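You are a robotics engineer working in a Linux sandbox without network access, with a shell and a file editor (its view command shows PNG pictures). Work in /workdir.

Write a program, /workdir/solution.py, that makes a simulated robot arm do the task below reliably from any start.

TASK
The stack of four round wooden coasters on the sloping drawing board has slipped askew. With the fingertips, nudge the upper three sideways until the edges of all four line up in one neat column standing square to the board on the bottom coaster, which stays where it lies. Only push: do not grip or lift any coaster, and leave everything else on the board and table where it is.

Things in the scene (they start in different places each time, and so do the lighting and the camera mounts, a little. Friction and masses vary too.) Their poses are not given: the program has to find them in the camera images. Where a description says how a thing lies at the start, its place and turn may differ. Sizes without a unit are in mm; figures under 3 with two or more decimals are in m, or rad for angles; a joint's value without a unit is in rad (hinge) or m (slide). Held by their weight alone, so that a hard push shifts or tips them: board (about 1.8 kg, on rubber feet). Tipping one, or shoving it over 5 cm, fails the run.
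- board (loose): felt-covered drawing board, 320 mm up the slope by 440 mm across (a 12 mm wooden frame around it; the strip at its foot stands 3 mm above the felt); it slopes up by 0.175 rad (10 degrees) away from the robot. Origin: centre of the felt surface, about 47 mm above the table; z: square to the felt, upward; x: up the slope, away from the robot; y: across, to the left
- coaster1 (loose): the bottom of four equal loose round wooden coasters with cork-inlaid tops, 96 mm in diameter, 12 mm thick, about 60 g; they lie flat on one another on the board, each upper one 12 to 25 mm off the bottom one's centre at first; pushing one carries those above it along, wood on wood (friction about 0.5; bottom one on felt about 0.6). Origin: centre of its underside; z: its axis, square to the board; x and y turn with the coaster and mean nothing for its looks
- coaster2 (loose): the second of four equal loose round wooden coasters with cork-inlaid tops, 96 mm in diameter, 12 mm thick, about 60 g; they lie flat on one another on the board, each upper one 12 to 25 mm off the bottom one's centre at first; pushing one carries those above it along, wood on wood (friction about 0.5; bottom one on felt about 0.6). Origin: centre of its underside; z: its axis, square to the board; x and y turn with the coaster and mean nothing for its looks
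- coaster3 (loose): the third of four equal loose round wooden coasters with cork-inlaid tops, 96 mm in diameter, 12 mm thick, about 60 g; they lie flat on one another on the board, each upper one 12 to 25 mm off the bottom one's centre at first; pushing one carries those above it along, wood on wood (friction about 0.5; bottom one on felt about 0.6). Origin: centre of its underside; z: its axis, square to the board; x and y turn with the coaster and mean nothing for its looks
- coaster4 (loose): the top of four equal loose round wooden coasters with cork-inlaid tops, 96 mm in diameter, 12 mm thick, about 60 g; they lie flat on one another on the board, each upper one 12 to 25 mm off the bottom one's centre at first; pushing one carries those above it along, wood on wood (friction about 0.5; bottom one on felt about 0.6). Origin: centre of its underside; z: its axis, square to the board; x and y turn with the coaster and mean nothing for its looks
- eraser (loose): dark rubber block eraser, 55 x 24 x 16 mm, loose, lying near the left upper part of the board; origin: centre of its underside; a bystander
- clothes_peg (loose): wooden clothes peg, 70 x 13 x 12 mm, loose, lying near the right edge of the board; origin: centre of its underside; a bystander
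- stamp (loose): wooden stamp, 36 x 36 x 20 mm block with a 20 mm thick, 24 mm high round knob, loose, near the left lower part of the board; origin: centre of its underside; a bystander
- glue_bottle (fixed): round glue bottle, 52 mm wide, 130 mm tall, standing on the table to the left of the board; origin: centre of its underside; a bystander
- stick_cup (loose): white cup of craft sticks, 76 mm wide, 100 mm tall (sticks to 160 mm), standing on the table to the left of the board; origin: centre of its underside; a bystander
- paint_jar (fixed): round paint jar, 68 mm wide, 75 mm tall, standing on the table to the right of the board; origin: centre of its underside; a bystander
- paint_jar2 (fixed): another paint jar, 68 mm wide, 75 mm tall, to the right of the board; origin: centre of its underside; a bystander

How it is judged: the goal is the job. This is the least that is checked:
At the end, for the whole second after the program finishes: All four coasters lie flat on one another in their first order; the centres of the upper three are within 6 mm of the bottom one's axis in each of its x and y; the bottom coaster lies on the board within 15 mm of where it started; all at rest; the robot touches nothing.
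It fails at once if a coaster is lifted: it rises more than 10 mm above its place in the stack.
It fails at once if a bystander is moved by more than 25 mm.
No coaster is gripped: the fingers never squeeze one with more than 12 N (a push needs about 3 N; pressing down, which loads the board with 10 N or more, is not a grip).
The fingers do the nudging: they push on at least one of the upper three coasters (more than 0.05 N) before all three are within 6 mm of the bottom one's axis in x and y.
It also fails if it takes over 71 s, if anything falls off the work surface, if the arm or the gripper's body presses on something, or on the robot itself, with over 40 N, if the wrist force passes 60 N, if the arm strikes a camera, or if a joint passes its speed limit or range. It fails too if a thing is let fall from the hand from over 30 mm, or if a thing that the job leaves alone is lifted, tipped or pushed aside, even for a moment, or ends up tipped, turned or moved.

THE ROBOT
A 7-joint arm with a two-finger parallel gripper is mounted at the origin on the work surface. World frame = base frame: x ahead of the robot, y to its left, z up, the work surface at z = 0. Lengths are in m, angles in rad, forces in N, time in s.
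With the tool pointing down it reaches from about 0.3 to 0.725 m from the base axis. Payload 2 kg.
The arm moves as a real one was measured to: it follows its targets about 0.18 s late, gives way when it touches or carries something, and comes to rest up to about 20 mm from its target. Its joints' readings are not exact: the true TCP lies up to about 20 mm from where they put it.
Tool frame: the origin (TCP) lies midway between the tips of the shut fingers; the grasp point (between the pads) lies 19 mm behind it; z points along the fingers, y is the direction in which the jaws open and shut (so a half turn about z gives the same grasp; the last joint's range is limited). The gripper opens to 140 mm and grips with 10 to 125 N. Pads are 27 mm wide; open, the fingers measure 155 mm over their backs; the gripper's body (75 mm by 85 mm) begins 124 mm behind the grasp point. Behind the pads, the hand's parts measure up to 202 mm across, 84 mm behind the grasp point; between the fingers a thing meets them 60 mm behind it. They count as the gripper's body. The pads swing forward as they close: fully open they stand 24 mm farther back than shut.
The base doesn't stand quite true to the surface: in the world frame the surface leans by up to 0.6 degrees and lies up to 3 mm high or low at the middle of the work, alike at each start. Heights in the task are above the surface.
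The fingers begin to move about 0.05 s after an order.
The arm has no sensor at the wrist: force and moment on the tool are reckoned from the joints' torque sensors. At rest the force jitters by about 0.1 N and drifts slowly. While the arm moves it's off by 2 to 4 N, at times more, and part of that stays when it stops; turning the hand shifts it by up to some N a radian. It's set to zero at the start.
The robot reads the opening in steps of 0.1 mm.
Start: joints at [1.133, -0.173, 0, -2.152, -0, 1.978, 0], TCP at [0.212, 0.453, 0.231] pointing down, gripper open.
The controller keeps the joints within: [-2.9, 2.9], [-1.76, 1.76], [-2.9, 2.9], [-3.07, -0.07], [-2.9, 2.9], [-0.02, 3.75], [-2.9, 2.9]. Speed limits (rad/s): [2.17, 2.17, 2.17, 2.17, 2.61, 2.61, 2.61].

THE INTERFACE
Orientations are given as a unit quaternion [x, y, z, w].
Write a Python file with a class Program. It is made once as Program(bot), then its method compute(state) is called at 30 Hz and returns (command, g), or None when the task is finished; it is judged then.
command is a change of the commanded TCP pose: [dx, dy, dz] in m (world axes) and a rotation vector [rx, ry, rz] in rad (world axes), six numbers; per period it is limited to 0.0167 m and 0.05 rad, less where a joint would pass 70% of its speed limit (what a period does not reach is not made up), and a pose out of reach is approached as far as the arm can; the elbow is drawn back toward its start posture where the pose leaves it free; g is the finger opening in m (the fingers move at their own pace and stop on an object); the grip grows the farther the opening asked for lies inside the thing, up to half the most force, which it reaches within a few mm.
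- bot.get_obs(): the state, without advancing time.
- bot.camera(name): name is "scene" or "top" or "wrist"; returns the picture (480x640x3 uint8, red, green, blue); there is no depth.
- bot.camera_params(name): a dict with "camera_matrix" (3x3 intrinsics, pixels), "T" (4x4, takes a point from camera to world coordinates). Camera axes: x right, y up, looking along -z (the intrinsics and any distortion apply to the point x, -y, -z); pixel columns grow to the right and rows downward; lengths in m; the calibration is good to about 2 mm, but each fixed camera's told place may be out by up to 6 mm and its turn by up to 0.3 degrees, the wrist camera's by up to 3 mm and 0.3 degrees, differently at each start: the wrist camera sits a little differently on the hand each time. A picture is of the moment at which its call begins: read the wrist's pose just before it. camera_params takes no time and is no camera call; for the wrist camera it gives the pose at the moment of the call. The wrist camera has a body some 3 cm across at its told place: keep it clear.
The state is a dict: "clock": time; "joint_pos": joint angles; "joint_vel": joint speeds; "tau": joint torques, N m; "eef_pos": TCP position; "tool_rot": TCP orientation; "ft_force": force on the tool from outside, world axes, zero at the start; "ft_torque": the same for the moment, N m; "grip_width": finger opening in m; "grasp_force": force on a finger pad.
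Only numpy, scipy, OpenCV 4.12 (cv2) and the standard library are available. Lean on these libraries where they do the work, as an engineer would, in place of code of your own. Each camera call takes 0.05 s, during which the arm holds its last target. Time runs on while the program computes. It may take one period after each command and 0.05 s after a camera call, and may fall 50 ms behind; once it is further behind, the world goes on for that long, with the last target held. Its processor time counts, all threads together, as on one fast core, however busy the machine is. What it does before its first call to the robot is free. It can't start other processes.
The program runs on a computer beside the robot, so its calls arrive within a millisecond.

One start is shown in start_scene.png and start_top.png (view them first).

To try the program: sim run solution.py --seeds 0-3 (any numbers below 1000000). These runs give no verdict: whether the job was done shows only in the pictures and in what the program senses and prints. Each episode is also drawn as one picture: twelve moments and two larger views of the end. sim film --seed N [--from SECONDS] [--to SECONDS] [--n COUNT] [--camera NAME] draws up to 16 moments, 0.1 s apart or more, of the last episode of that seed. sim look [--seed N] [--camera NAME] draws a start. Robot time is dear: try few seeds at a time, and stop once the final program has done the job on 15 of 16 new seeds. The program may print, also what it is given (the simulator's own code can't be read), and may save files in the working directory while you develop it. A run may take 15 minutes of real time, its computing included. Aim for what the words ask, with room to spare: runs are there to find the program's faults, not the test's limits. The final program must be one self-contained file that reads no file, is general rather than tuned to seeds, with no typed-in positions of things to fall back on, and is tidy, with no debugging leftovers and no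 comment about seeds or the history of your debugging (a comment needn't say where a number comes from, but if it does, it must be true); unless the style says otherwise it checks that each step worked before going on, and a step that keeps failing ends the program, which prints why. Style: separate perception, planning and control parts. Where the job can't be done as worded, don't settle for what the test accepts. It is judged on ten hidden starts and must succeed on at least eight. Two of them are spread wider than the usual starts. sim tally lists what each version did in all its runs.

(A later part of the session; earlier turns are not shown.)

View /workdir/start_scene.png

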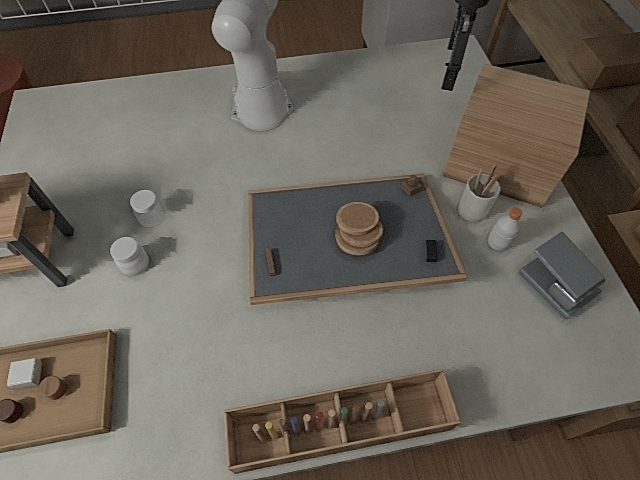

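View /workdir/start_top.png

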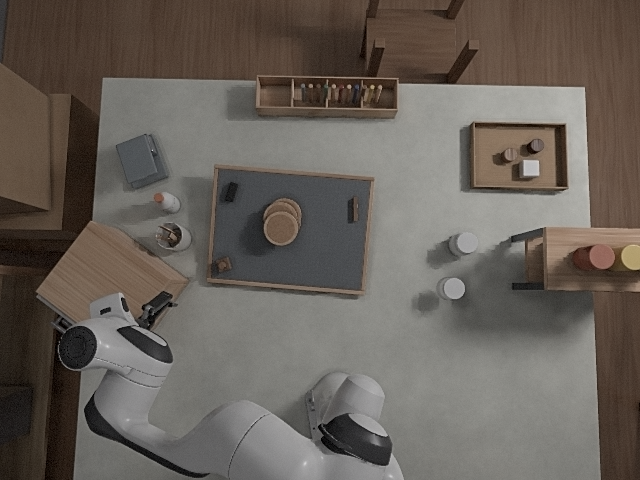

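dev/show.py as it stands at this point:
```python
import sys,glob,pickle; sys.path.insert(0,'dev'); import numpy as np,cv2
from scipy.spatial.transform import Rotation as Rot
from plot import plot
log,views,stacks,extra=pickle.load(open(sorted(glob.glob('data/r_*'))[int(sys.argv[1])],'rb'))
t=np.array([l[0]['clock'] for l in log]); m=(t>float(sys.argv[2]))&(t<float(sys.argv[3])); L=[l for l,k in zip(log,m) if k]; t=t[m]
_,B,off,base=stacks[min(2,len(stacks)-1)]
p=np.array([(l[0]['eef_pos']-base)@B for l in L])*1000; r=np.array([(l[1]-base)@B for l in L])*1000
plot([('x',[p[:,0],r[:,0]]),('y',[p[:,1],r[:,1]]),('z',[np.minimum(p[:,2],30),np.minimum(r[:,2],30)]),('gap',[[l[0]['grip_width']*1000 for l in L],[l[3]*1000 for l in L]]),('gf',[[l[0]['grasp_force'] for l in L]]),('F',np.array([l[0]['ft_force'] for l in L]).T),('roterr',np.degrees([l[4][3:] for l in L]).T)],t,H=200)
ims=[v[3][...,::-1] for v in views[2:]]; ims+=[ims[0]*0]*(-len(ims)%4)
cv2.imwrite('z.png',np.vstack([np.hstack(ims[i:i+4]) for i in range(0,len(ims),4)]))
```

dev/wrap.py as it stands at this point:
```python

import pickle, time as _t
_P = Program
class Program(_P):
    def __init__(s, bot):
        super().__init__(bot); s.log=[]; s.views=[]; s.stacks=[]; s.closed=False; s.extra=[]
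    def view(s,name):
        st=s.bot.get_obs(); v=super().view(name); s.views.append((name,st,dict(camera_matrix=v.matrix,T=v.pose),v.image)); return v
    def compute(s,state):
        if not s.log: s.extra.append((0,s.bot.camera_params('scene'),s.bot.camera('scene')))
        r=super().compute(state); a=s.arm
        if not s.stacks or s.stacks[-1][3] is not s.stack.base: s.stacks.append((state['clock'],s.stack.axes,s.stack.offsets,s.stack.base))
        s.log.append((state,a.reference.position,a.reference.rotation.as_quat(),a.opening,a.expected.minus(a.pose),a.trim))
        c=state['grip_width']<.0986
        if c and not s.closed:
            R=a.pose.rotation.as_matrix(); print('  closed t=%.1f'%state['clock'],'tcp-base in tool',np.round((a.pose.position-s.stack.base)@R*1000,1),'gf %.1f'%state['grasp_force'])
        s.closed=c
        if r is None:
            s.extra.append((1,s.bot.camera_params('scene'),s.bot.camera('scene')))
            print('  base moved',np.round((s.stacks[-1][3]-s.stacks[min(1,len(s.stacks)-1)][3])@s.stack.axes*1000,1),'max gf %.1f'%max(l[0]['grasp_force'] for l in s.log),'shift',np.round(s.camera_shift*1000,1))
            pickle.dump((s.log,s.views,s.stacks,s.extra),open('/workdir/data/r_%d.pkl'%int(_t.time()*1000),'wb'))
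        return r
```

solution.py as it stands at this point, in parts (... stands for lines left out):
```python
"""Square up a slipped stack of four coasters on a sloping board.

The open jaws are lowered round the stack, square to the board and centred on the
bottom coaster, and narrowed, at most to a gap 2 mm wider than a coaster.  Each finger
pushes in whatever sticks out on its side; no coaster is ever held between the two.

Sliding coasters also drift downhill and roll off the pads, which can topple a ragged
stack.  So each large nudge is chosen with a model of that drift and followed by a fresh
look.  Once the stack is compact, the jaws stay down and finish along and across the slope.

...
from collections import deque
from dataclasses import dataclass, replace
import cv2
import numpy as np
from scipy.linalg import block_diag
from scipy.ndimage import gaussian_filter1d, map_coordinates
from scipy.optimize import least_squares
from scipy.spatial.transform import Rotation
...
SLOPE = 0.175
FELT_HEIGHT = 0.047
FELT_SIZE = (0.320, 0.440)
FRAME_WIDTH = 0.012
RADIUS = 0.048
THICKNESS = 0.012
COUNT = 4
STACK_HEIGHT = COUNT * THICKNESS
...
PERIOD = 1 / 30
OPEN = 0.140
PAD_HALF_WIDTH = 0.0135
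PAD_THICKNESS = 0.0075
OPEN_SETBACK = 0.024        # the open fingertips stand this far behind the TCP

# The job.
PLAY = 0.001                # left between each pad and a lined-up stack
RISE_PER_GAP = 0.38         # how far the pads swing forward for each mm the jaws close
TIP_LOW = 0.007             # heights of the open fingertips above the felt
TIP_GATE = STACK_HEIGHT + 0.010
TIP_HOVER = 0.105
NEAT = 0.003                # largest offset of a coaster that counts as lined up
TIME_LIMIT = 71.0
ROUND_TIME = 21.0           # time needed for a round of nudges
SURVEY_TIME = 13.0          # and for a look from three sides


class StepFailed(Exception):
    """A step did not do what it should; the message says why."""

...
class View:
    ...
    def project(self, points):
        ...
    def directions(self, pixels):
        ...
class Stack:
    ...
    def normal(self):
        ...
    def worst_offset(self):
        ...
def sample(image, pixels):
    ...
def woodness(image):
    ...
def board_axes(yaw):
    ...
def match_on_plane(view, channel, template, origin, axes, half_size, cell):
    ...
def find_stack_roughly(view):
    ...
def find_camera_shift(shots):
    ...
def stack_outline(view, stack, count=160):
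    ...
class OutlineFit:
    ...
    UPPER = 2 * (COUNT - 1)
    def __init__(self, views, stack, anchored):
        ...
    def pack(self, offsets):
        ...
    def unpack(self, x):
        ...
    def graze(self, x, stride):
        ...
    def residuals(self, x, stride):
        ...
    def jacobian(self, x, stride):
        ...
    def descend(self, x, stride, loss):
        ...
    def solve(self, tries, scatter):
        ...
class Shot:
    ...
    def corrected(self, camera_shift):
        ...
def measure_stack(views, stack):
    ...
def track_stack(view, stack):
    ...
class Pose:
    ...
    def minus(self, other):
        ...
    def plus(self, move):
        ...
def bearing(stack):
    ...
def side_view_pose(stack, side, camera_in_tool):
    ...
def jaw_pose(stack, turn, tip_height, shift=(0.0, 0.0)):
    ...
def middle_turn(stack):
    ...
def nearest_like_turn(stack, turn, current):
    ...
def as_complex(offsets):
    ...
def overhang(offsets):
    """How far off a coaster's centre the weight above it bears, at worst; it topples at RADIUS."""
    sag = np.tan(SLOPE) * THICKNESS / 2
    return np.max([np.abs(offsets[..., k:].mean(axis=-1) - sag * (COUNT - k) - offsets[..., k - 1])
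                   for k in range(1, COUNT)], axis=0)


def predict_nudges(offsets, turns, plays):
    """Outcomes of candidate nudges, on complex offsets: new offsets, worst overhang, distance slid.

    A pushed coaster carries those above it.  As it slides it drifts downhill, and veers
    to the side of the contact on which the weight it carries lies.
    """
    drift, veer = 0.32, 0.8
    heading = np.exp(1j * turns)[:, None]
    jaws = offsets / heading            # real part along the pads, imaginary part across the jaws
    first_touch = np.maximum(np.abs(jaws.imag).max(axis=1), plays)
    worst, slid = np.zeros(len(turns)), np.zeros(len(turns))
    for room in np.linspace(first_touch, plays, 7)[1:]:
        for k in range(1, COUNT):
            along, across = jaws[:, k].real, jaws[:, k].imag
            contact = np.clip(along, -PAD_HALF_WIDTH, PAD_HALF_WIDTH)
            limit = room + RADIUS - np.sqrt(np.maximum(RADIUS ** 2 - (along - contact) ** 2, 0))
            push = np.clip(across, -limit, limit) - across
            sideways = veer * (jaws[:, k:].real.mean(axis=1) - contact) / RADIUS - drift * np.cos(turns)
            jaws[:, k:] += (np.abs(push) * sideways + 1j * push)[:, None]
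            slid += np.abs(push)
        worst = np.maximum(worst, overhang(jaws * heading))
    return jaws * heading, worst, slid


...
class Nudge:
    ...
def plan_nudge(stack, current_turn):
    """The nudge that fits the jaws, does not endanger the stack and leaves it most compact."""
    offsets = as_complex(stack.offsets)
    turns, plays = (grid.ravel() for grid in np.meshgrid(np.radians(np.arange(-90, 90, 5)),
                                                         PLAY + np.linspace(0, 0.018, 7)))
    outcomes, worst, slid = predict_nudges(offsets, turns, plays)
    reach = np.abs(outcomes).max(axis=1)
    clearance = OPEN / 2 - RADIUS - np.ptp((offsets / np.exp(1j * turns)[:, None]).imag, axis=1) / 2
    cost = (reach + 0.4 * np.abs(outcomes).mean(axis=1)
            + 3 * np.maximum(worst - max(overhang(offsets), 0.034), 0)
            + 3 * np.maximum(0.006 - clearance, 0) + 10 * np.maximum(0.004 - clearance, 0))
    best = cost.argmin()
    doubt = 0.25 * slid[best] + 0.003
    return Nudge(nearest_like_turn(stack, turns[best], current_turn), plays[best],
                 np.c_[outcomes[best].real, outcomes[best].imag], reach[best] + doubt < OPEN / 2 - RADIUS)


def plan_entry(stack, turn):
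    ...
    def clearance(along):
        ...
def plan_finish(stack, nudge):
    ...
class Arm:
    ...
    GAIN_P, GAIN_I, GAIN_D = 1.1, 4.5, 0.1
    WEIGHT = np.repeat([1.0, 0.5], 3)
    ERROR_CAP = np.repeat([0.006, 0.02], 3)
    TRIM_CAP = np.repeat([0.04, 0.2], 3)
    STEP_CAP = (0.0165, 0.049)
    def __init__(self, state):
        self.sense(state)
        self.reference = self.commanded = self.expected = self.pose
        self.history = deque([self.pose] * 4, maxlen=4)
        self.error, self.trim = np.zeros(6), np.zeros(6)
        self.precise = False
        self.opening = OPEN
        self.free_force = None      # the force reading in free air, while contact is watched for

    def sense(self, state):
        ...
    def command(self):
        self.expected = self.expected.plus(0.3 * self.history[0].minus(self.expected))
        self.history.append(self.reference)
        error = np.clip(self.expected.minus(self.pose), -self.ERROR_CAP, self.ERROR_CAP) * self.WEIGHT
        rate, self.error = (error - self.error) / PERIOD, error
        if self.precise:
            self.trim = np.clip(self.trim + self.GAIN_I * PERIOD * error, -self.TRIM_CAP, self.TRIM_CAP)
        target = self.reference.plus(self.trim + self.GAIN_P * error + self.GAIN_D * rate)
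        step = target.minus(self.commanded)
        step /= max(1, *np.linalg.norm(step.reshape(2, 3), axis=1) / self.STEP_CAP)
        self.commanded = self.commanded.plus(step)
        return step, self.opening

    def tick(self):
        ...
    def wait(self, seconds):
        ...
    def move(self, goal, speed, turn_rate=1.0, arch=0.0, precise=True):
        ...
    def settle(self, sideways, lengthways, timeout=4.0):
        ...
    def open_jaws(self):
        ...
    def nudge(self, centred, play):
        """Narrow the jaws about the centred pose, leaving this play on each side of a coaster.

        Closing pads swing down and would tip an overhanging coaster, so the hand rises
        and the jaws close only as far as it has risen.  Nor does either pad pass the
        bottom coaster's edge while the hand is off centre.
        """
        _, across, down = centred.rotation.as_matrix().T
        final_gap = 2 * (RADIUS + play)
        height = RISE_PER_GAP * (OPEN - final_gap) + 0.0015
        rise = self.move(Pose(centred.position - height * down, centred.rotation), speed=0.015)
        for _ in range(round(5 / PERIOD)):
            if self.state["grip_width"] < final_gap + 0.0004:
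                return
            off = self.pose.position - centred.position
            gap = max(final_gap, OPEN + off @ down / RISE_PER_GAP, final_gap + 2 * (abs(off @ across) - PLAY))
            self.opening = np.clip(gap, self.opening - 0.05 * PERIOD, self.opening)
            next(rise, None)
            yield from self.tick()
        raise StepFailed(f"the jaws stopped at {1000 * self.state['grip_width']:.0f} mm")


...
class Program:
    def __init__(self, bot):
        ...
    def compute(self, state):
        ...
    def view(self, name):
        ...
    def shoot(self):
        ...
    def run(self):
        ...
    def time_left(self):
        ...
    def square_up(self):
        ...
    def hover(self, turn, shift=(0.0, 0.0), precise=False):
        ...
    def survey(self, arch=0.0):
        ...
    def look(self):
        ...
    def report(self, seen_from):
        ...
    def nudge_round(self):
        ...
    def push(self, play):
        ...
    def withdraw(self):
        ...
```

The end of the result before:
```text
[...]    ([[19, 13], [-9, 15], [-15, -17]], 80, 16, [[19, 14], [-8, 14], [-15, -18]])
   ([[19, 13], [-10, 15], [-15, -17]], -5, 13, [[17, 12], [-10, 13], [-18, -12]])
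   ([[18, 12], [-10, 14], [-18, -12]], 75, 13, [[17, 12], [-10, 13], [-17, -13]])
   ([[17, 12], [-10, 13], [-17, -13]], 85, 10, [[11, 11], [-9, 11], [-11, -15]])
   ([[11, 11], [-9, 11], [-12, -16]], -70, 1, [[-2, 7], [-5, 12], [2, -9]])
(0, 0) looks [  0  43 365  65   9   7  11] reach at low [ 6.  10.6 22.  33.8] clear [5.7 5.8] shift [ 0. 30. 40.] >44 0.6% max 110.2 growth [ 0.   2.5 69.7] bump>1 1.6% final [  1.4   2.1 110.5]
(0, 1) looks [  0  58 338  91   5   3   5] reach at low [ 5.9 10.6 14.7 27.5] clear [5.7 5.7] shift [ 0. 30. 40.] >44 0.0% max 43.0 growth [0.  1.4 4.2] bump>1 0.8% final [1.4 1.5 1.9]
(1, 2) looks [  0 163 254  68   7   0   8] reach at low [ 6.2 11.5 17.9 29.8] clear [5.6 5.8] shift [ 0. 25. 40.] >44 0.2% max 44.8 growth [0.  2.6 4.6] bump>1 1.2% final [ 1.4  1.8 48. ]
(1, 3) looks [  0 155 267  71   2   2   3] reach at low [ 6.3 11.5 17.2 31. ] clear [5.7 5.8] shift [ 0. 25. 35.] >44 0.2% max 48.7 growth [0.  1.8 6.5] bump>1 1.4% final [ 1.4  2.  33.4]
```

```bash
cd /workdir; cp solution.py /tmp/base.py
try(){ python3 - "$1" <<'E'
import sys
s=open('/tmp/base.py').read(); a=s.index('    cost = (reach'); b=s.index('    best = cost.argmin()')
open('/workdir/solution.py','w').write(s[:a]+'    cost = '+sys.argv[1]+'\n'+s[b:])
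E
echo "$1"; OMP_NUM_THREADS=1 python3 dev/q4.py; }
try "reach+np.abs(outcomes).mean(axis=1)+3*np.maximum(worst-max(overhang(offsets),.034),0)+1*np.maximum(.006-clearance,0)+10*np.maximum(.003-clearance,0)"
try ".5*reach+np.abs(outcomes).mean(axis=1)+.3*np.abs(np.diff(outcomes)).max(axis=1)+3*np.maximum(worst-max(overhang(offsets),.034),0)+1*np.maximum(.006-clearance,0)+10*np.maximum(.003-clearance,0)"
try "reach+np.abs(outcomes).mean(axis=1)+plays*.3+3*np.maximum(worst-max(overhang(offsets),.034),0)+1*np.maximum(.006-clearance,0)+10*np.maximum(.003-clearance,0)"
try "reach+np.abs(outcomes).mean(axis=1)+plays*.3+.004*np.cos(turns)**2+3*np.maximum(worst-max(overhang(offsets),.034),0)+1*np.maximum(.006-clearance,0)+10*np.maximum(.003-clearance,0)"
```

```text
reach+np.abs(outcomes).mean(axis=1)+3*np.maximum(worst-max(overhang(offsets),.034),0)+1*np.maximum(.006-clearance,0)+10*np.maximum(.003-clearance,0)
(0, 0) looks [  0  47 394  56   1   0   2] reach at low [ 5.7  9.9 15.1 34.3] clear [5.7 5.8] shift [10. 40. 45.] >44 0.2% max 45.5 growth [0.  0.7 6. ] bump>1 0.4% final [ 1.4  1.5 28.6]
(0, 1) looks [  0  54 371  69   4   1   1] reach at low [ 5.8 10.3 13.9 26.4] clear [5.7 5.8] shift [ 0. 40. 45.] >44 0.0% max 43.0 growth [0.  1.  3.1] bump>1 0.2% final [1.4 1.5 1.9]
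(1, 2) looks [  0 162 289  48   0   1] reach at low [ 5.8 11.5 15.8 19.4] clear [5.7 5.9] shift [ 0. 35. 45.] >44 0.0% max 42.6 growth [0.  2.1 2.9] bump>1 0.4% final [ 1.4  1.6 13.9]
(1, 3) looks [  0 146 305  43   4   1   1] reach at low [ 6.2 11.4 16.1 29.3] clear [5.7 5.8] shift [ 0. 35. 45.] >44 0.2% max 48.8 growth [0.  1.7 6.5] bump>1 0.8% final [ 1.4  1.5 14.9]
.5*reach+np.abs(outcomes).mean(axis=1)+.3*np.abs(np.diff(outcomes)).max(axis=1)+3*np.maximum(worst-max(overhang(offsets),.034),0)+1*np.maximum(.006-clearance,0)+10*np.maximum(.003-clearance,0)
(0, 0) looks [  0  35 390  70   3   0   2] reach at low [ 5.4  9.4 15.  35.1] clear [5.7 5.8] shift [ 0. 40. 45.] >44 0.4% max 47.7 growth [0.  0.8 8.3] bump>1 0.4% final [ 1.4  1.4 40. ]
(0, 1) looks [  0  39 374  83   2   0   2] reach at low [ 5.5 10.  14.5 28.2] clear [5.7 5.8] shift [ 0. 40. 45.] >44 0.0% max 43.0 growth [0.  1.4 4.6] bump>1 0.2% final [ 1.4  1.4 31.6]
(1, 2) looks [  0 142 302  52   3   0   1] reach at low [ 5.5 10.7 14.8 19. ] clear [5.7 5.8] shift [ 0. 35. 45.] >44 0.0% max 42.6 growth [0.  1.6 2.7] bump>1 0.0% final [1.4 1.5 2. ]
(1, 3) looks [  0 133 315  48   2   1   1] reach at low [ 5.5 10.5 15.4 30.9] clear [5.7 5.8] shift [ 0. 35. 45.] >44 0.2% max 48.9 growth [0.  1.2 6.6] bump>1 0.4% final [1.4 1.5 2.1]
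reach+np.abs(outcomes).mean(axis=1)+plays*.3+3*np.maximum(worst-max(overhang(offsets),.034),0)+1*np.maximum(.006-clearance,0)+10*np.maximum(.003-clearance,0)
(0, 0) looks [  0  45 384  67   2   0   2] reach at low [ 5.3  9.6 14.4 35.1] clear [5.7 5.8] shift [10. 40. 45.] >44 0.4% max 45.2 growth [0.  0.8 5.7] bump>1 0.4% final [ 1.4  1.4 28.5]
(0, 1) looks [  0  51 358  84   5   1   1] reach at low [ 5.2 10.  13.8 27.6] clear [5.7 5.8] shift [ 0. 40. 45.] >44 0.0% max 43.0 growth [0.  1.  4.5] bump>1 0.2% final [ 1.4  1.4 31.2]
(1, 2) looks [  0 156 272  66   5   0   1] reach at low [ 5.3 10.8 15.2 17.9] clear [5.7 5.9] shift [ 0. 35. 45.] >44 0.0% max 42.6 growth [0.  2.  3.1] bump>1 0.4% final [1.4 1.5 4.8]
(1, 3) looks [  0 142 285  68   3   0   2] reach at low [ 5.4 10.9 15.  26.1] clear [5.7 5.8] shift [ 0. 35. 45.] >44 0.2% max 49.5 growth [0.  1.7 7.3] bump>1 0.6% final [ 1.4  1.5 14.9]
reach+np.abs(outcomes).mean(axis=1)+plays*.3+.004*np.cos(turns)**2+3*np.maximum(worst-max(overhang(offsets),.034),0)+1*np.maximum(.006-clearance,0)+10*np.maximum(.003-clearance,0)
(0, 0) looks [  0  45 369  81   3   0   2] reach at low [ 5.7 10.3 14.5 34.3] clear [5.7 5.8] shift [15. 40. 45.] >44 0.2% max 44.4 growth [0.  0.8 4. ] bump>1 0.4% final [ 1.4  1.5 28.5]
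(0, 1) looks [  0  48 341 104   4   1   2] reach at low [ 5.8 10.2 14.1 26.9] clear [5.7 5.8] shift [ 0. 40. 45.] >44 0.0% max 43.0 growth [0.  0.8 4.5] bump>1 0.2% final [ 1.4  1.5 31.5]
(1, 2) looks [  0 154 268  70   6   1   1] reach at low [ 5.6 11.  14.8 17.9] clear [5.7 5.9] shift [ 0. 35. 45.] >44 0.0% max 42.6 growth [0.  1.8 3.1] bump>1 0.6% final [1.4 1.5 4.7]
(1, 3) looks [  0 139 283  70   6   0   2] reach at low [ 5.8 10.9 16.  27. ] clear [5.7 5.8] shift [ 0. 35. 40.] >44 0.2% max 50.6 growth [0.  1.3 8.3] bump>1 0.8% final [ 1.4  1.7 29.2]
```

```bash
cd /workdir; python3 - <<'E'
s=open('/tmp/base.py').read(); a=s.index('    cost = (reach'); b=s.index('    best = cost.argmin()')
s=s[:a]+'''    cost = (reach + np.abs(outcomes).mean(axis=1)
            + 3 * np.maximum(worst - max(overhang(offsets), 0.034), 0)
            + np.maximum(0.006 - clearance, 0) + 10 * np.maximum(0.003 - clearance, 0))
'''+s[b:]
s=s.replace("doubt = 0.25 * slid[best] + 0.003","doubt = 0.2 * slid[best] + 0.006")
open('/workdir/solution.py','w').write(s)
s=open('dev/wrap.py').read()
s=s.replace("s.stacks[-1][3] is not s.stack.base","s.stacks[-1][2] is not s.stack.offsets").replace("_P = Program","""_pn=plan_nudge
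def plan_nudge(st,t):
    n=_pn(st,t); e=plan_entry(st,n.turn); print('  plan turn %.0f play %.0f'%(np.degrees(n.turn),n.play*1000),np.round(n.outcome[1:]*1000).tolist(),n.compact,'entry',np.round(np.r_[e[0],e[1]]*1000,1),'overhang %.0f'%(1000*overhang(as_complex(st.offsets)))); return n
_P = Program""")
s=s.replace("c=state['grip_width']<.0986","c=len(s.log)>1 and a.opening==OPEN and s.log[-2][3]<OPEN").replace("'gf %.1f'%state['grasp_force']","'gap %.1f'%(1000*state['grip_width'])")
open('dev/wrap.py','w').write(s)
E
OMP_NUM_THREADS=1 python3 dev/q4.py; cat solution.py dev/wrap.py > dev/try.py; sim run dev/try.py --seeds 1-2
```

```text
(0, 0) looks [  0  29 393  75   1   0   2] reach at low [ 5.4  8.9 12.6 35.1] clear [5.7 5.8] shift [10. 40. 45.] >44 0.2% max 45.1 growth [0.  0.7 5.6] bump>1 0.4% final [ 1.4  1.5 28.1]
(0, 1) looks [  0  30 376  90   2   1   1] reach at low [ 5.5  9.1 12.7 28.1] clear [5.7 5.8] shift [12.5 40.  45. ] >44 0.0% max 43.0 growth [0.  1.  4.5] bump>1 0.2% final [ 1.4  1.5 30.8]
(1, 2) looks [  0 125 306  64   5] reach at low [ 5.5  9.6 13.9 15.2] clear [5.7 5.8] shift [ 0. 35. 45.] >44 0.0% max 42.6 growth [0.  2.  2.9] bump>1 0.0% final [1.4 1.5 2.4]
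(1, 3) looks [  0 116 313  64   5   1   1] reach at low [ 5.5 10.  14.5 26.4] clear [5.7 5.8] shift [ 0. 35. 45.] >44 0.2% max 48.2 growth [0.  1.7 5.9] bump>1 0.6% final [ 1.4  1.5 27.5]
seed 1: ran (55.65 s, 0.97 s of it while the program computed)
  peaks (forces smoothed over 0.04 s; joint_speed as a share of its limit): {'wrist_N': 2.32, 'joint_speed': 0.72}
  printed:
    Offsets seen from three sides (mm): [[9.4, -19.1], [7.7, 18.4], [-18.0, 9.7]]
      plan turn 60 play 1 [[-5.0, -10.0], [7.0, 15.0], [-4.0, -6.0]] False entry [35.   1.4  7.5] overhang 37
      closed t=16.4 tcp-base in tool [-0.5 -1.   0.7] gap 98.1
    Offsets seen from above (mm): [[-4.6, -9.9], [7.0, 13.1], [-8.8, -14.1]]
      plan turn -60 play 1 [[1.0, -4.0], [-4.0, 10.0], [-0.0, -1.0]] False entry [ 0.  -1.1  8.4] overhang 32
      closed t=25.4 tcp-base in tool [ 1.3 -0.   0.3] gap 98.3
    Offsets seen from above (mm): [[1.3, -4.3], [-6.4, 12.5], [-1.5, -0.3]]
      plan turn 60 play 1 [[-1.0, -3.0], [1.0, 4.0], [-2.0, -5.0]] True entry [ 0.   4.3 14.5] overhang 13
      closed t=34.4 tcp-base in tool [ 0.7 -0.1  0.7] gap 98.4
      closed t=37.5 tcp-base in tool [0.1 0.2 0.8] gap 98.3
      closed t=41.3 tcp-base in tool [ 0.6 -0.   0.1] gap 98.1
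      closed t=45.1 tcp-base in tool [0.  0.1 0.3] gap 98.1
    Offsets seen from three sides (mm): [[0.8, -1.6], [-0.4, -0.4], [0.2, -2.4]]
    Done: the coasters are seen to line up within 2.4 mm.
      base moved [ 0.5 -0.9 -1. ] max gf 2.1 shift [-1.2 -0.2  2.4]
seed 2: ran (41.62 s, 1.05 s of it while the program computed)
  peaks (forces smoothed over 0.04 s; joint_speed as a share of its limit): {'wrist_N': 2.42, 'joint_speed': 0.71}
  printed:
    Offsets seen from three sides (mm): [[-13.0, -8.4], [7.9, -16.6], [13.3, -0.5]]
      plan turn -15 play 1 [[-11.0, 2.0], [10.0, -4.0], [7.0, -1.0]] False entry [ 0.  -5.5 13.5] overhang 21
      closed t=14.9 tcp-base in tool [0.6 0.4 0.6] gap 98.4
    Offsets seen from above (mm): [[-16.3, 1.8], [3.6, -3.2], [-6.4, 1.4]]
      plan turn -90 play 1 [[-1.0, 1.0], [1.0, -3.0], [-1.0, 2.0]] True entry [ 0.  -6.3 12. ] overhang 13
      closed t=23.1 tcp-base in tool [0.1 0.3 0.6] gap 98.1
      closed t=26.9 tcp-base in tool [ 0.4 -0.1  0.4] gap 98.1
      closed t=30.7 tcp-base in tool [0.2 0.5 0.4] gap 98.1
    Offsets seen from three sides (mm): [[-0.7, -0.2], [0.5, -2.6], [-0.5, -0.3]]
    Done: the coasters are seen to line up within 2.7 mm.
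      base moved [ 0.2 -0.3 -0.8] max gf 0.8 shift [-2.6  2.4  1.4]
seed 1 drawn, picture: /workdir/pics/film_9_1.png
seed 2 drawn, picture: /workdir/pics/film_9_2.png
2 run
```

View /workdir/pics/film_9_1.png

```bash
cd /workdir; python3 dev/show.py -2 9 47; cat > dev/ends.py <<'E'
import sys,glob,pickle,cv2,numpy as np
rows=[]
for f in sorted(glob.glob('data/r_*'))[-int(sys.argv[1]):]:
    log,views,stacks,extra=pickle.load(open(f,'rb'))
    rows.append(np.hstack([cv2.resize(v[3][170:390,180:400,::-1],None,fx=2,fy=2,interpolation=cv2.INTER_CUBIC) for v in (views[2],views[-3],views[-2],views[-1])]))
cv2.imwrite('z.png',np.vstack(rows))
E
python3 dev/ends.py 2
```

View /workdir/z.png

View /workdir/m.png

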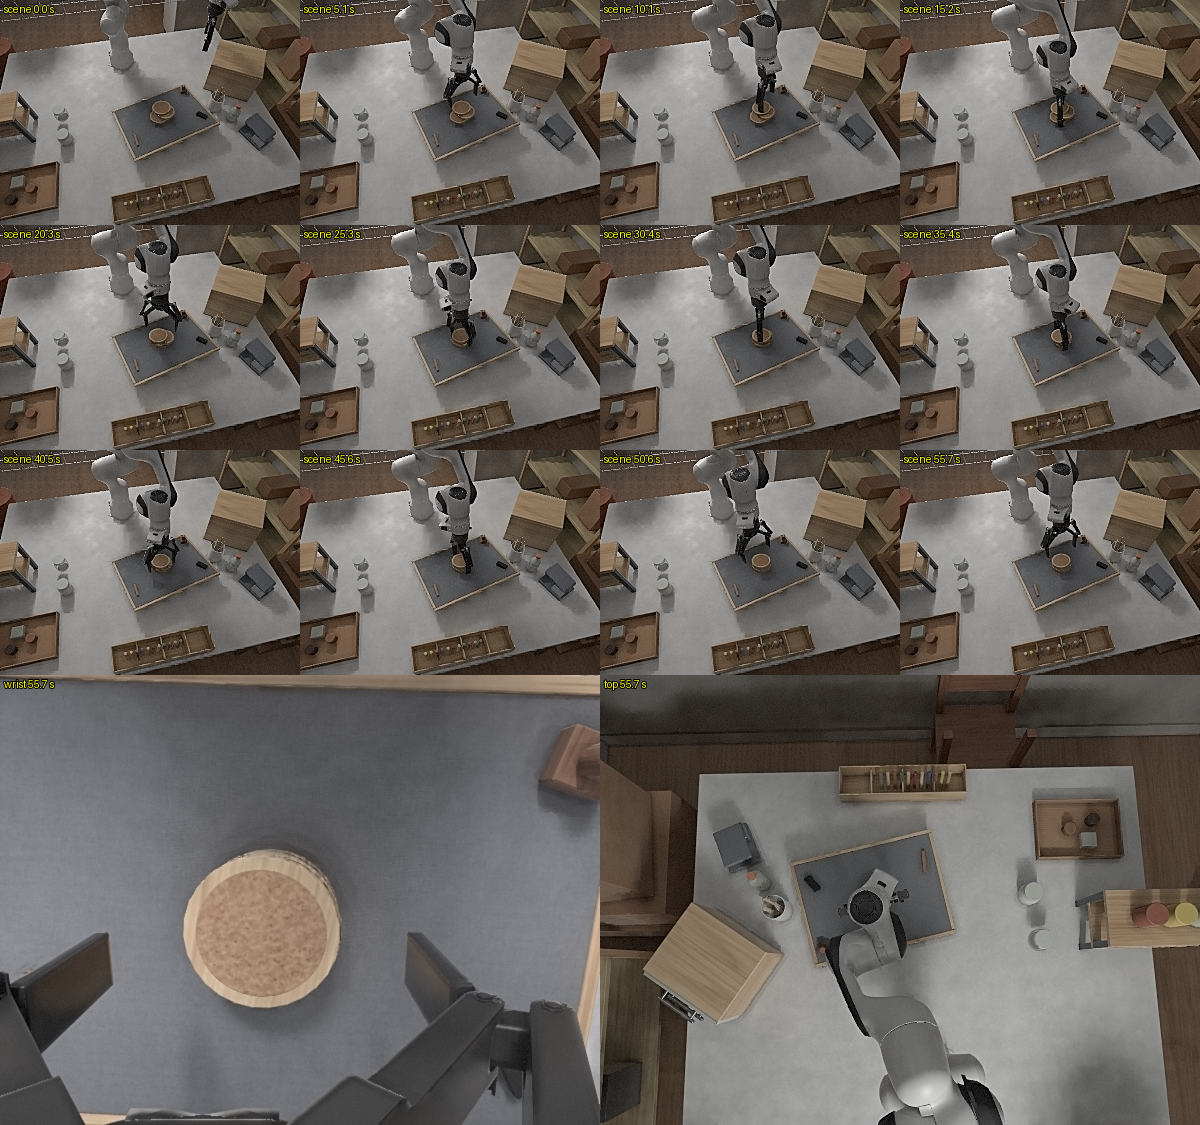

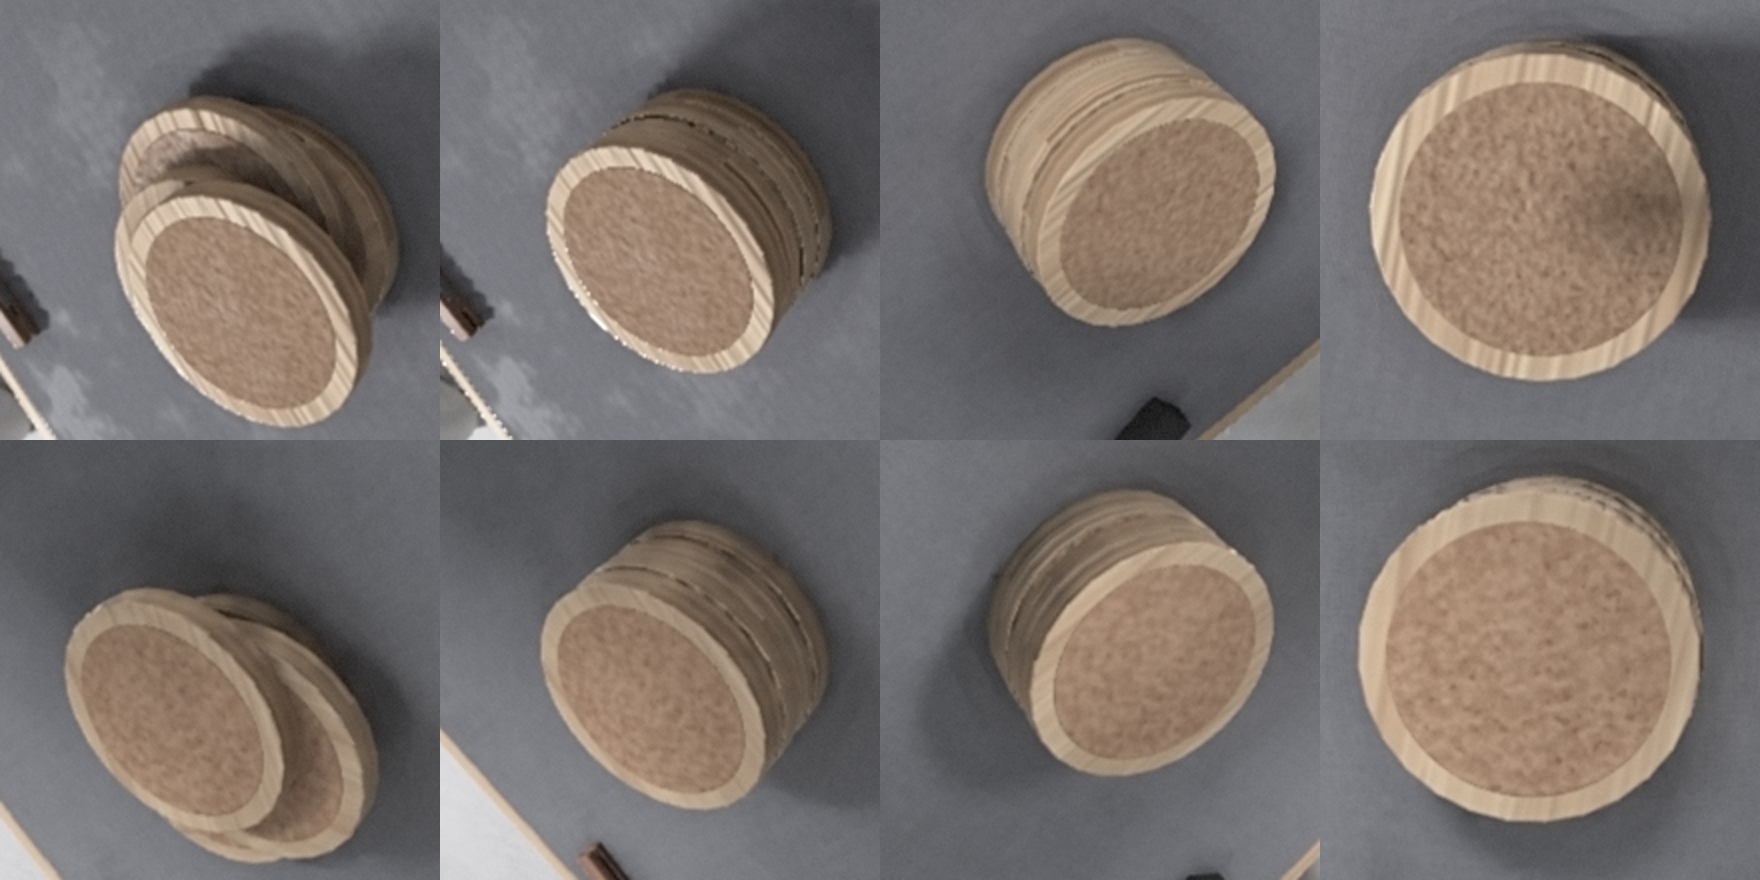

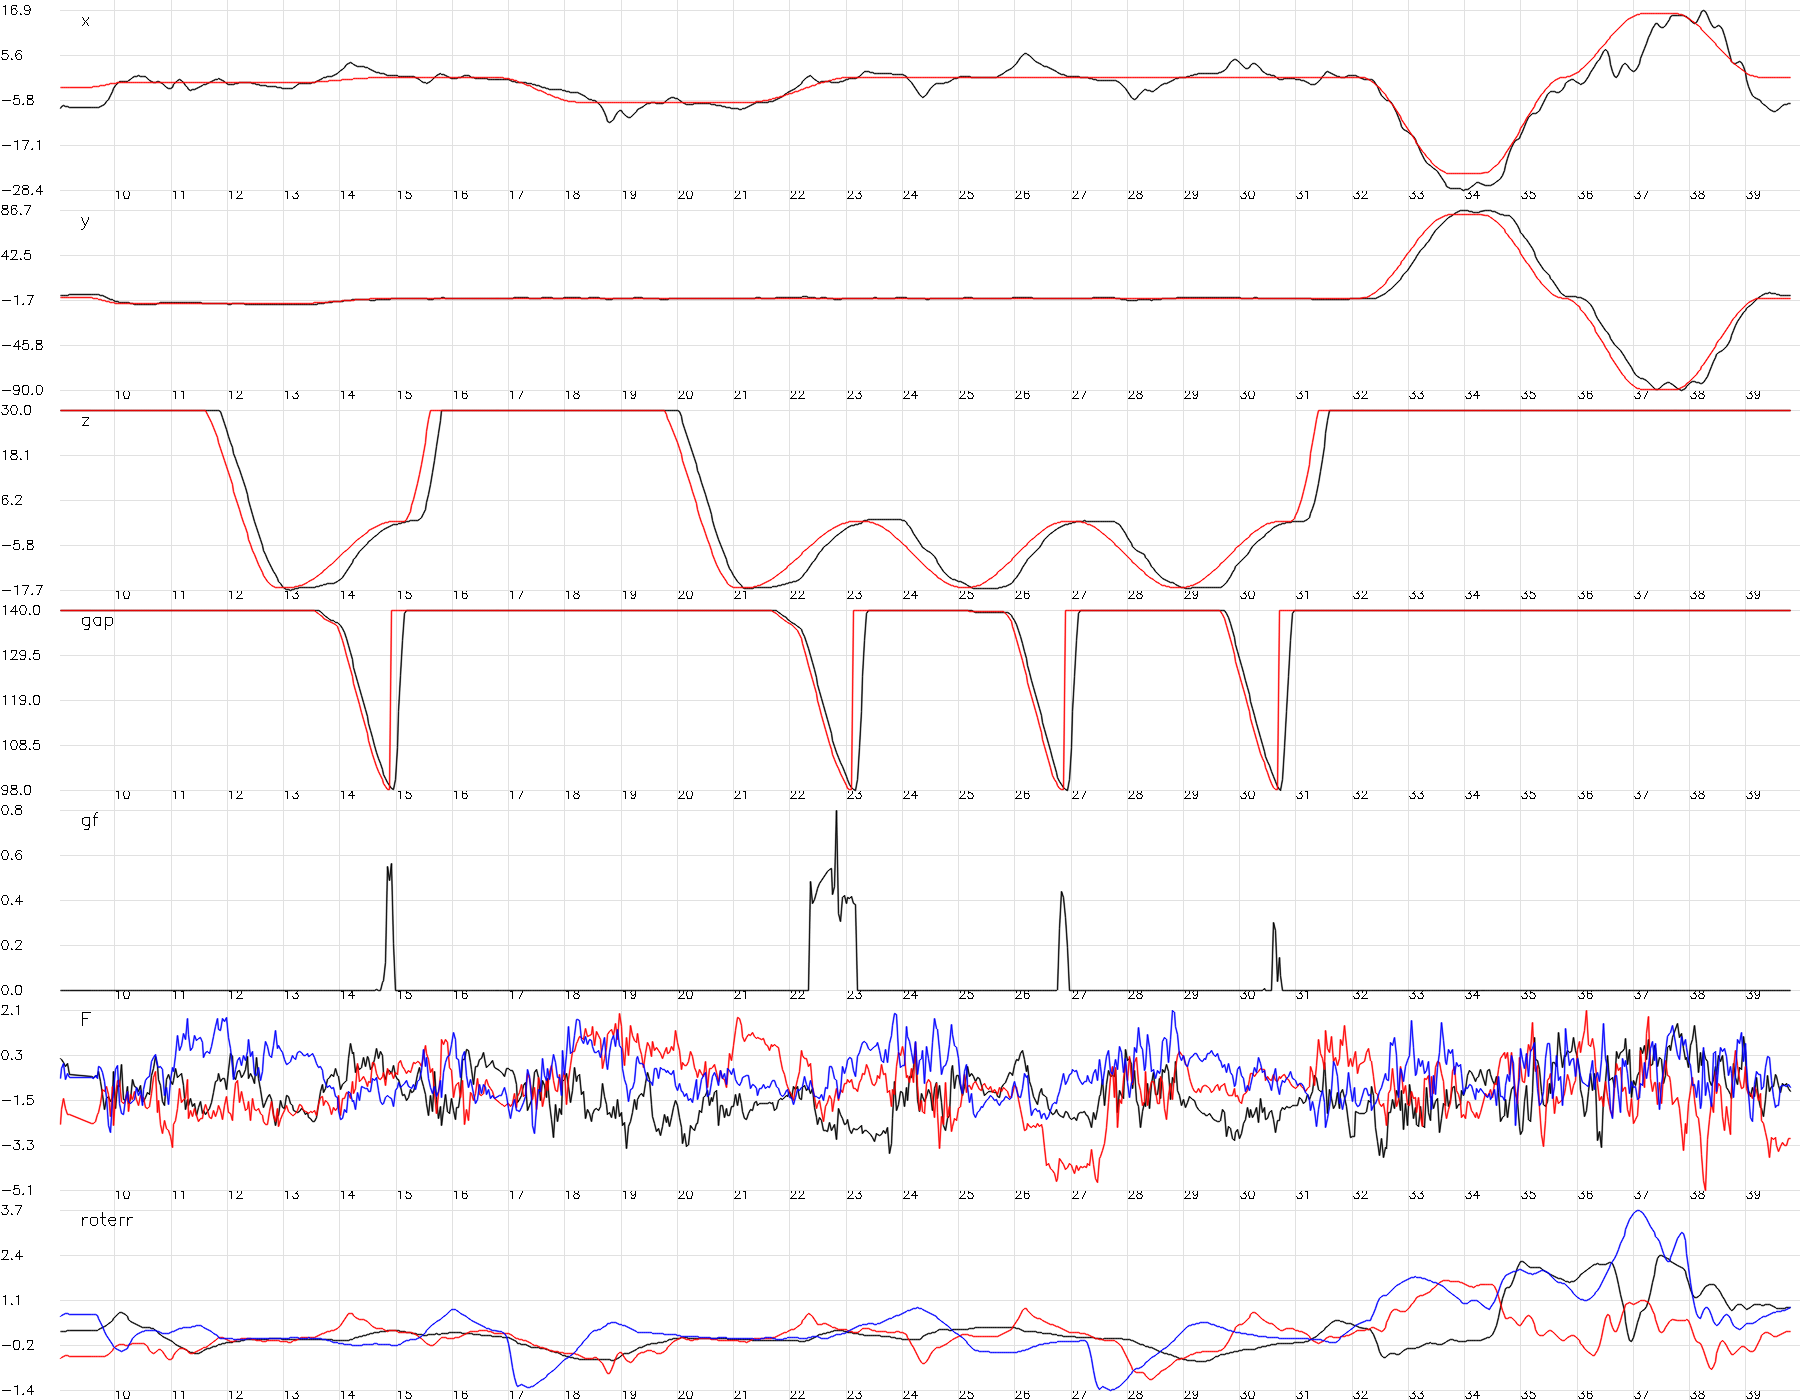

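```bash
cd /workdir; python3 - <<'E'
s=open('solution.py').read()
s=s.replace("PLAY = 0.001                # left","PLAY = 0.00075              # left").replace("a gap 2 mm wider","a gap 1.5 mm wider")
s=s.replace("final_gap + 2 * (abs(off @ across) - PLAY))","final_gap + 2 * (abs(off @ across) - 0.001))")
s=s.replace("""Nor does either pad pass the
        bottom coaster's edge while the hand is off centre.""","""They also hold back while the
        hand is off centre, so as not to shove the bottom coaster.""")
s=s.replace("ROUND_TIME = 21.0","ROUND_TIME = 23.0")
s=s.replace("def predict_nudges(offsets, turns, plays):","def predict_nudges(offsets, turns, plays, drift, veer):").replace("    drift, veer = 0.32, 0.8\n","")
s=s.replace("""    to the side of the contact on which the weight it carries lies.
""","""    to the side of the contact on which the weight it carries lies; drift and veer say
    how strongly.
""")
s=s.replace("    outcomes, worst, slid = predict_nudges(offsets, turns, plays)\n","""    outcomes, worst, slid = predict_nudges(offsets, turns, plays, drift=0.35, veer=0.8)
    worst = np.maximum(worst, predict_nudges(offsets, turns, plays, drift=0.6, veer=1.3)[1])
""")
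s=s.replace("""            self.trim = np.clip(self.trim + self.GAIN_I * PERIOD * error, -self.TRIM_CAP, self.TRIM_CAP)
        target = self.reference.plus(self.trim + self.GAIN_P * error + self.GAIN_D * rate)
        step = target.minus(self.commanded)
""","""            self.trim = np.clip(self.trim + self.GAIN_I * PERIOD * error, -self.TRIM_CAP, self.TRIM_CAP)
            self.correction = self.trim + self.GAIN_P * error + self.GAIN_D * rate
        step = self.reference.plus(self.correction).minus(self.commanded)
""").replace("self.error, self.trim = np.zeros(6), np.zeros(6)\n        self.precise = False","self.error, self.trim, self.correction = np.zeros((3, 6))\n        self.precise = False        # the feedback rests during fast moves")
open('solution.py','w').write(s)
E
OMP_NUM_THREADS=1 python3 dev/q4.py; cat solution.py dev/wrap.py > dev/try.py; sim run dev/try.py --seeds 5-10
```

```text
(0, 0) looks [  0  28 384  81   4   1   2] reach at low [ 5.5  8.8 12.8 36.6] clear [5.7 5.8] shift [ 2.5 40.  45. ] >44 0.2% max 44.2 growth [0.  0.8 4. ] bump>1 0.4% final [ 1.4  1.5 28.6]
(0, 1) looks [  0  27 367 100   3   1   2] reach at low [ 5.4  9.1 12.2 29. ] clear [5.7 5.8] shift [ 0. 40. 45.] >44 0.0% max 43.0 growth [0.  0.8 4.8] bump>1 0.2% final [ 1.4  1.5 32. ]
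(1, 2) looks [  0 130 293  69   5   2   1] reach at low [ 5.6 10.  13.1 22.9] clear [5.7 5.9] shift [ 0. 35. 45.] >44 0.0% max 42.6 growth [0.  1.9 2.8] bump>1 0.2% final [ 1.4  1.5 14.7]
(1, 3) looks [  0 122 308  61   8   1] reach at low [ 5.8  9.8 13.2 15. ] clear [5.7 5.8] shift [ 0. 35. 45.] >44 0.0% max 43.1 growth [0.  1.5 4.3] bump>1 0.0% final [1.4 1.5 1.9]
seed 5: ran (41.86 s, 0.86 s of it while the program computed)
  peaks (forces smoothed over 0.04 s; joint_speed as a share of its limit): {'wrist_N': 1.46, 'joint_speed': 0.72}
  printed:
    Offsets seen from three sides (mm): [[-9.5, -14.9], [7.6, -19.2], [17.0, 4.7]]
      plan turn -10 play 1 [[-9.0, 1.0], [8.0, -2.0], [5.0, -0.0]] False entry [ 0.  -5.   9.4] overhang 25
      closed t=14.7 tcp-base in tool [ 0.9 -0.3  0.4] gap 97.7
    Offsets seen from above (mm): [[-16.8, 0.7], [-1.1, -1.2], [-14.8, 2.7]]
      plan turn 85 play 1 [[-1.0, -1.0], [1.0, -2.0], [-1.0, 1.0]] True entry [ 0.   8.4 13.6] overhang 15
      closed t=23.4 tcp-base in tool [-0.2 -0.2  0.3] gap 97.6
      closed t=27.1 tcp-base in tool [0.7 0.6 0.1] gap 97.8
      closed t=30.9 tcp-base in tool [0.9 0.3 0.1] gap 97.6
    Offsets seen from three sides (mm): [[-0.4, -0.5], [1.1, -2.3], [0.0, -0.1]]
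    Done: the coasters are seen to line up within 2.5 mm.
      base moved [ 1.1 -1.5 -1.6] max gf 0.6 shift [2.1 2.6 0.7]
seed 6: ran (52.75 s, 0.73 s of it while the program computed)
  peaks (forces smoothed over 0.04 s; joint_speed as a share of its limit): {'wrist_N': 3.15, 'joint_speed': 0.7}
  printed:
    Offsets seen from three sides (mm): [[0.1, -21.4], [12.3, 19.3], [-17.1, 14.9]]
      plan turn 45 play 1 [[-10.0, -11.0], [10.0, 11.0], [-10.0, -9.0]] False entry [30.   3.7  6.2] overhang 39
      closed t=16.1 tcp-base in tool [-1.5 -1.6  0.5] gap 97.6
    Offsets seen from above (mm): [[-11.5, -13.7], [11.0, 11.7], [-10.7, -10.1]]
      plan turn 105 play 1 [[1.0, -7.0], [-2.0, 10.0], [-0.0, -3.0]] False entry [0.  0.5 7.8] overhang 32
      closed t=23.9 tcp-base in tool [-0.  -0.2  0.5] gap 97.7
    Offsets seen from above (mm): [[1.9, -7.3], [-1.6, 11.6], [0.5, -2.8]]
      plan turn 50 play 4 [[-0.0, -6.0], [0.0, 6.0], [-0.0, -6.0]] True entry [ 0.   1.3 14.6] overhang 14
      closed t=31.4 tcp-base in tool [0.5 1.1 2.1] gap 103.6
      closed t=34.6 tcp-base in tool [-0.1 -0.4  0.4] gap 97.7
      closed t=38.3 tcp-base in tool [0.6 0.3 0.1] gap 97.7
      closed t=42.1 tcp-base in tool [0.2 0.7 0.5] gap 97.7
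    Offsets seen from three sides (mm): [[-0.4, -0.3], [0.5, 0.2], [0.2, -1.9]]
    Done: the coasters are seen to line up within 1.9 mm.
      base moved [ 0.1 -1.5 -1. ] max gf 2.4 shift [-0.5  2.6  3.8]
seed 7: ran (42.15 s, 0.72 s of it while the program computed)
  peaks (forces smoothed over 0.04 s; joint_speed as a share of its limit): {'wrist_N': 1.37, 'joint_speed': 0.71}
  printed:
    Offsets seen from three sides (mm): [[-7.4, 16.3], [-12.4, -12.8], [-1.3, -14.7]]
      plan turn -30 play 4 [[-12.0, 11.0], [-10.0, 2.0], [1.0, -0.0]] False entry [ 0.  -3.4  8.1] overhang 30
      closed t=14.9 tcp-base in tool [ 1.5 -1.1  1.8] gap 103.6
    Offsets seen from above (mm): [[-11.4, 11.9], [-12.1, 3.4], [-4.6, -1.2]]
      plan turn 75 play 1 [[1.0, 6.0], [0.0, -3.0], [-1.0, -6.0]] True entry [ 0.  7. 15.] overhang 13
      closed t=23.8 tcp-base in tool [-0.7 -0.8  0.3] gap 97.6
      closed t=27.5 tcp-base in tool [ 0.3 -0.8  0.1] gap 97.8
      closed t=31.3 tcp-base in tool [-0.6  0.5  0.2] gap 97.8
    Offsets seen from three sides (mm): [[-0.2, 1.2], [-0.1, -2.1], [-0.2, -1.2]]
    Done: the coasters are seen to line up within 2.1 mm.
      base moved [ 1.3 -0.5 -2.5] max gf 1.1 shift [-0.7  0.9  2.6]
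seed 8: ran (10.68 s, 0.57 s of it while the program computed)
  peaks (forces smoothed over 0.04 s; joint_speed as a share of its limit): {'wrist_N': 1.36, 'joint_speed': 0.71}
  printed:
    Giving up: four stacked coasters explain only 72% of the outline seen.
      base moved [0. 0. 0.] max gf 0.0 shift [-0.9  1.   2.2]
seed 9: ran (40.86 s, 0.92 s of it while the program computed)
  peaks (forces smoothed over 0.04 s; joint_speed as a share of its limit): {'wrist_N': 1.44, 'joint_speed': 0.72}
  printed:
    Offsets seen from three sides (mm): [[-10.7, 9.3], [0.7, -21.2], [13.4, -12.0]]
      plan turn 5 play 1 [[-12.0, -0.0], [-10.0, -2.0], [1.0, 1.0]] False entry [ 0.  -5.5  6.3] overhang 30
      closed t=14.3 tcp-base in tool [ 0.7 -0.1  0.5] gap 97.8
    Offsets seen from above (mm): [[-10.7, -0.4], [-20.4, -5.4], [-12.9, -2.6]]
      plan turn -80 play 1 [[-1.0, 2.0], [-1.0, -1.0], [1.0, 1.0]] True entry [  0.  -10.5  11.5] overhang 18
      closed t=22.9 tcp-base in tool [0.2 0.5 0.3] gap 97.8
      closed t=26.5 tcp-base in tool [ 1.3  0.2 -0. ] gap 97.8
      closed t=30.3 tcp-base in tool [-0.1  0.5  0.2] gap 97.6
    Offsets seen from three sides (mm): [[-0.7, 0.0], [-0.7, -2.2], [-0.5, -0.4]]
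    Done: the coasters are seen to line up within 2.3 mm.
      base moved [ 0.  -1.6 -1.7] max gf 0.7 shift [-0.2  3.1  2.4]
seed 10: ran (53.63 s, 0.61 s of it while the program computed)
  peaks (forces smoothed over 0.04 s; joint_speed as a share of its limit): {'wrist_N': 1.36, 'joint_speed': 0.72}
  printed:
    Offsets seen from three sides (mm): [[-18.8, 8.9], [-17.6, -8.1], [5.6, -19.4]]
      plan turn -55 play 1 [[-11.0, 14.0], [-3.0, 2.0], [11.0, -14.0]] False entry [ 0.  -9.5 12.5] overhang 25
      closed t=15.7 tcp-base in tool [0.3 0.5 0.3] gap 97.6
    Offsets seen from above (mm): [[-13.6, 14.7], [-6.2, 5.7], [6.8, -10.8]]
      plan turn 30 play 7 [[-10.0, 2.0], [-3.0, -7.0], [-4.0, -10.0]] False entry [0.  3.4 5.9] overhang 21
      closed t=23.7 tcp-base in tool [2.4 0.2 4.3] gap 109.6
    Offsets seen from above (mm): [[-10.0, -1.2], [-5.1, -9.6], [-7.7, -15.7]]
      plan turn -50 play 1 [[-5.0, 4.0], [1.0, -3.0], [2.0, -4.0]] True entry [ 0. -8. 14.] overhang 14
      closed t=32.1 tcp-base in tool [-0.   0.6  0.2] gap 97.7
      closed t=35.3 tcp-base in tool [-0.2  0.6  0.4] gap 97.7
      closed t=39.1 tcp-base in tool [ 1.1 -0.  -0.1] gap 97.6
      closed t=43.0 tcp-base in tool [-0.4  1.   0.4] gap 97.7
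    Offsets seen from three sides (mm): [[0.4, -0.1], [0.1, -2.9], [0.2, -1.8]]
    Done: the coasters are seen to line up within 2.9 mm.
      base moved [ 0.3 -1.1 -0.3] max gf 0.8 shift [-1.4 -0.2  0.7]
seed 5 drawn, picture: /workdir/pics/film_15_5.png
seed 6 drawn, picture: /workdir/pics/film_15_6.png
seed 7 drawn, picture: /workdir/pics/film_15_7.png
seed 8 drawn, picture: /workdir/pics/film_15_8.png
seed 9 drawn, picture: /workdir/pics/film_15_9.png
seed 10 drawn, picture: /workdir/pics/film_15_10.png
6 run
```

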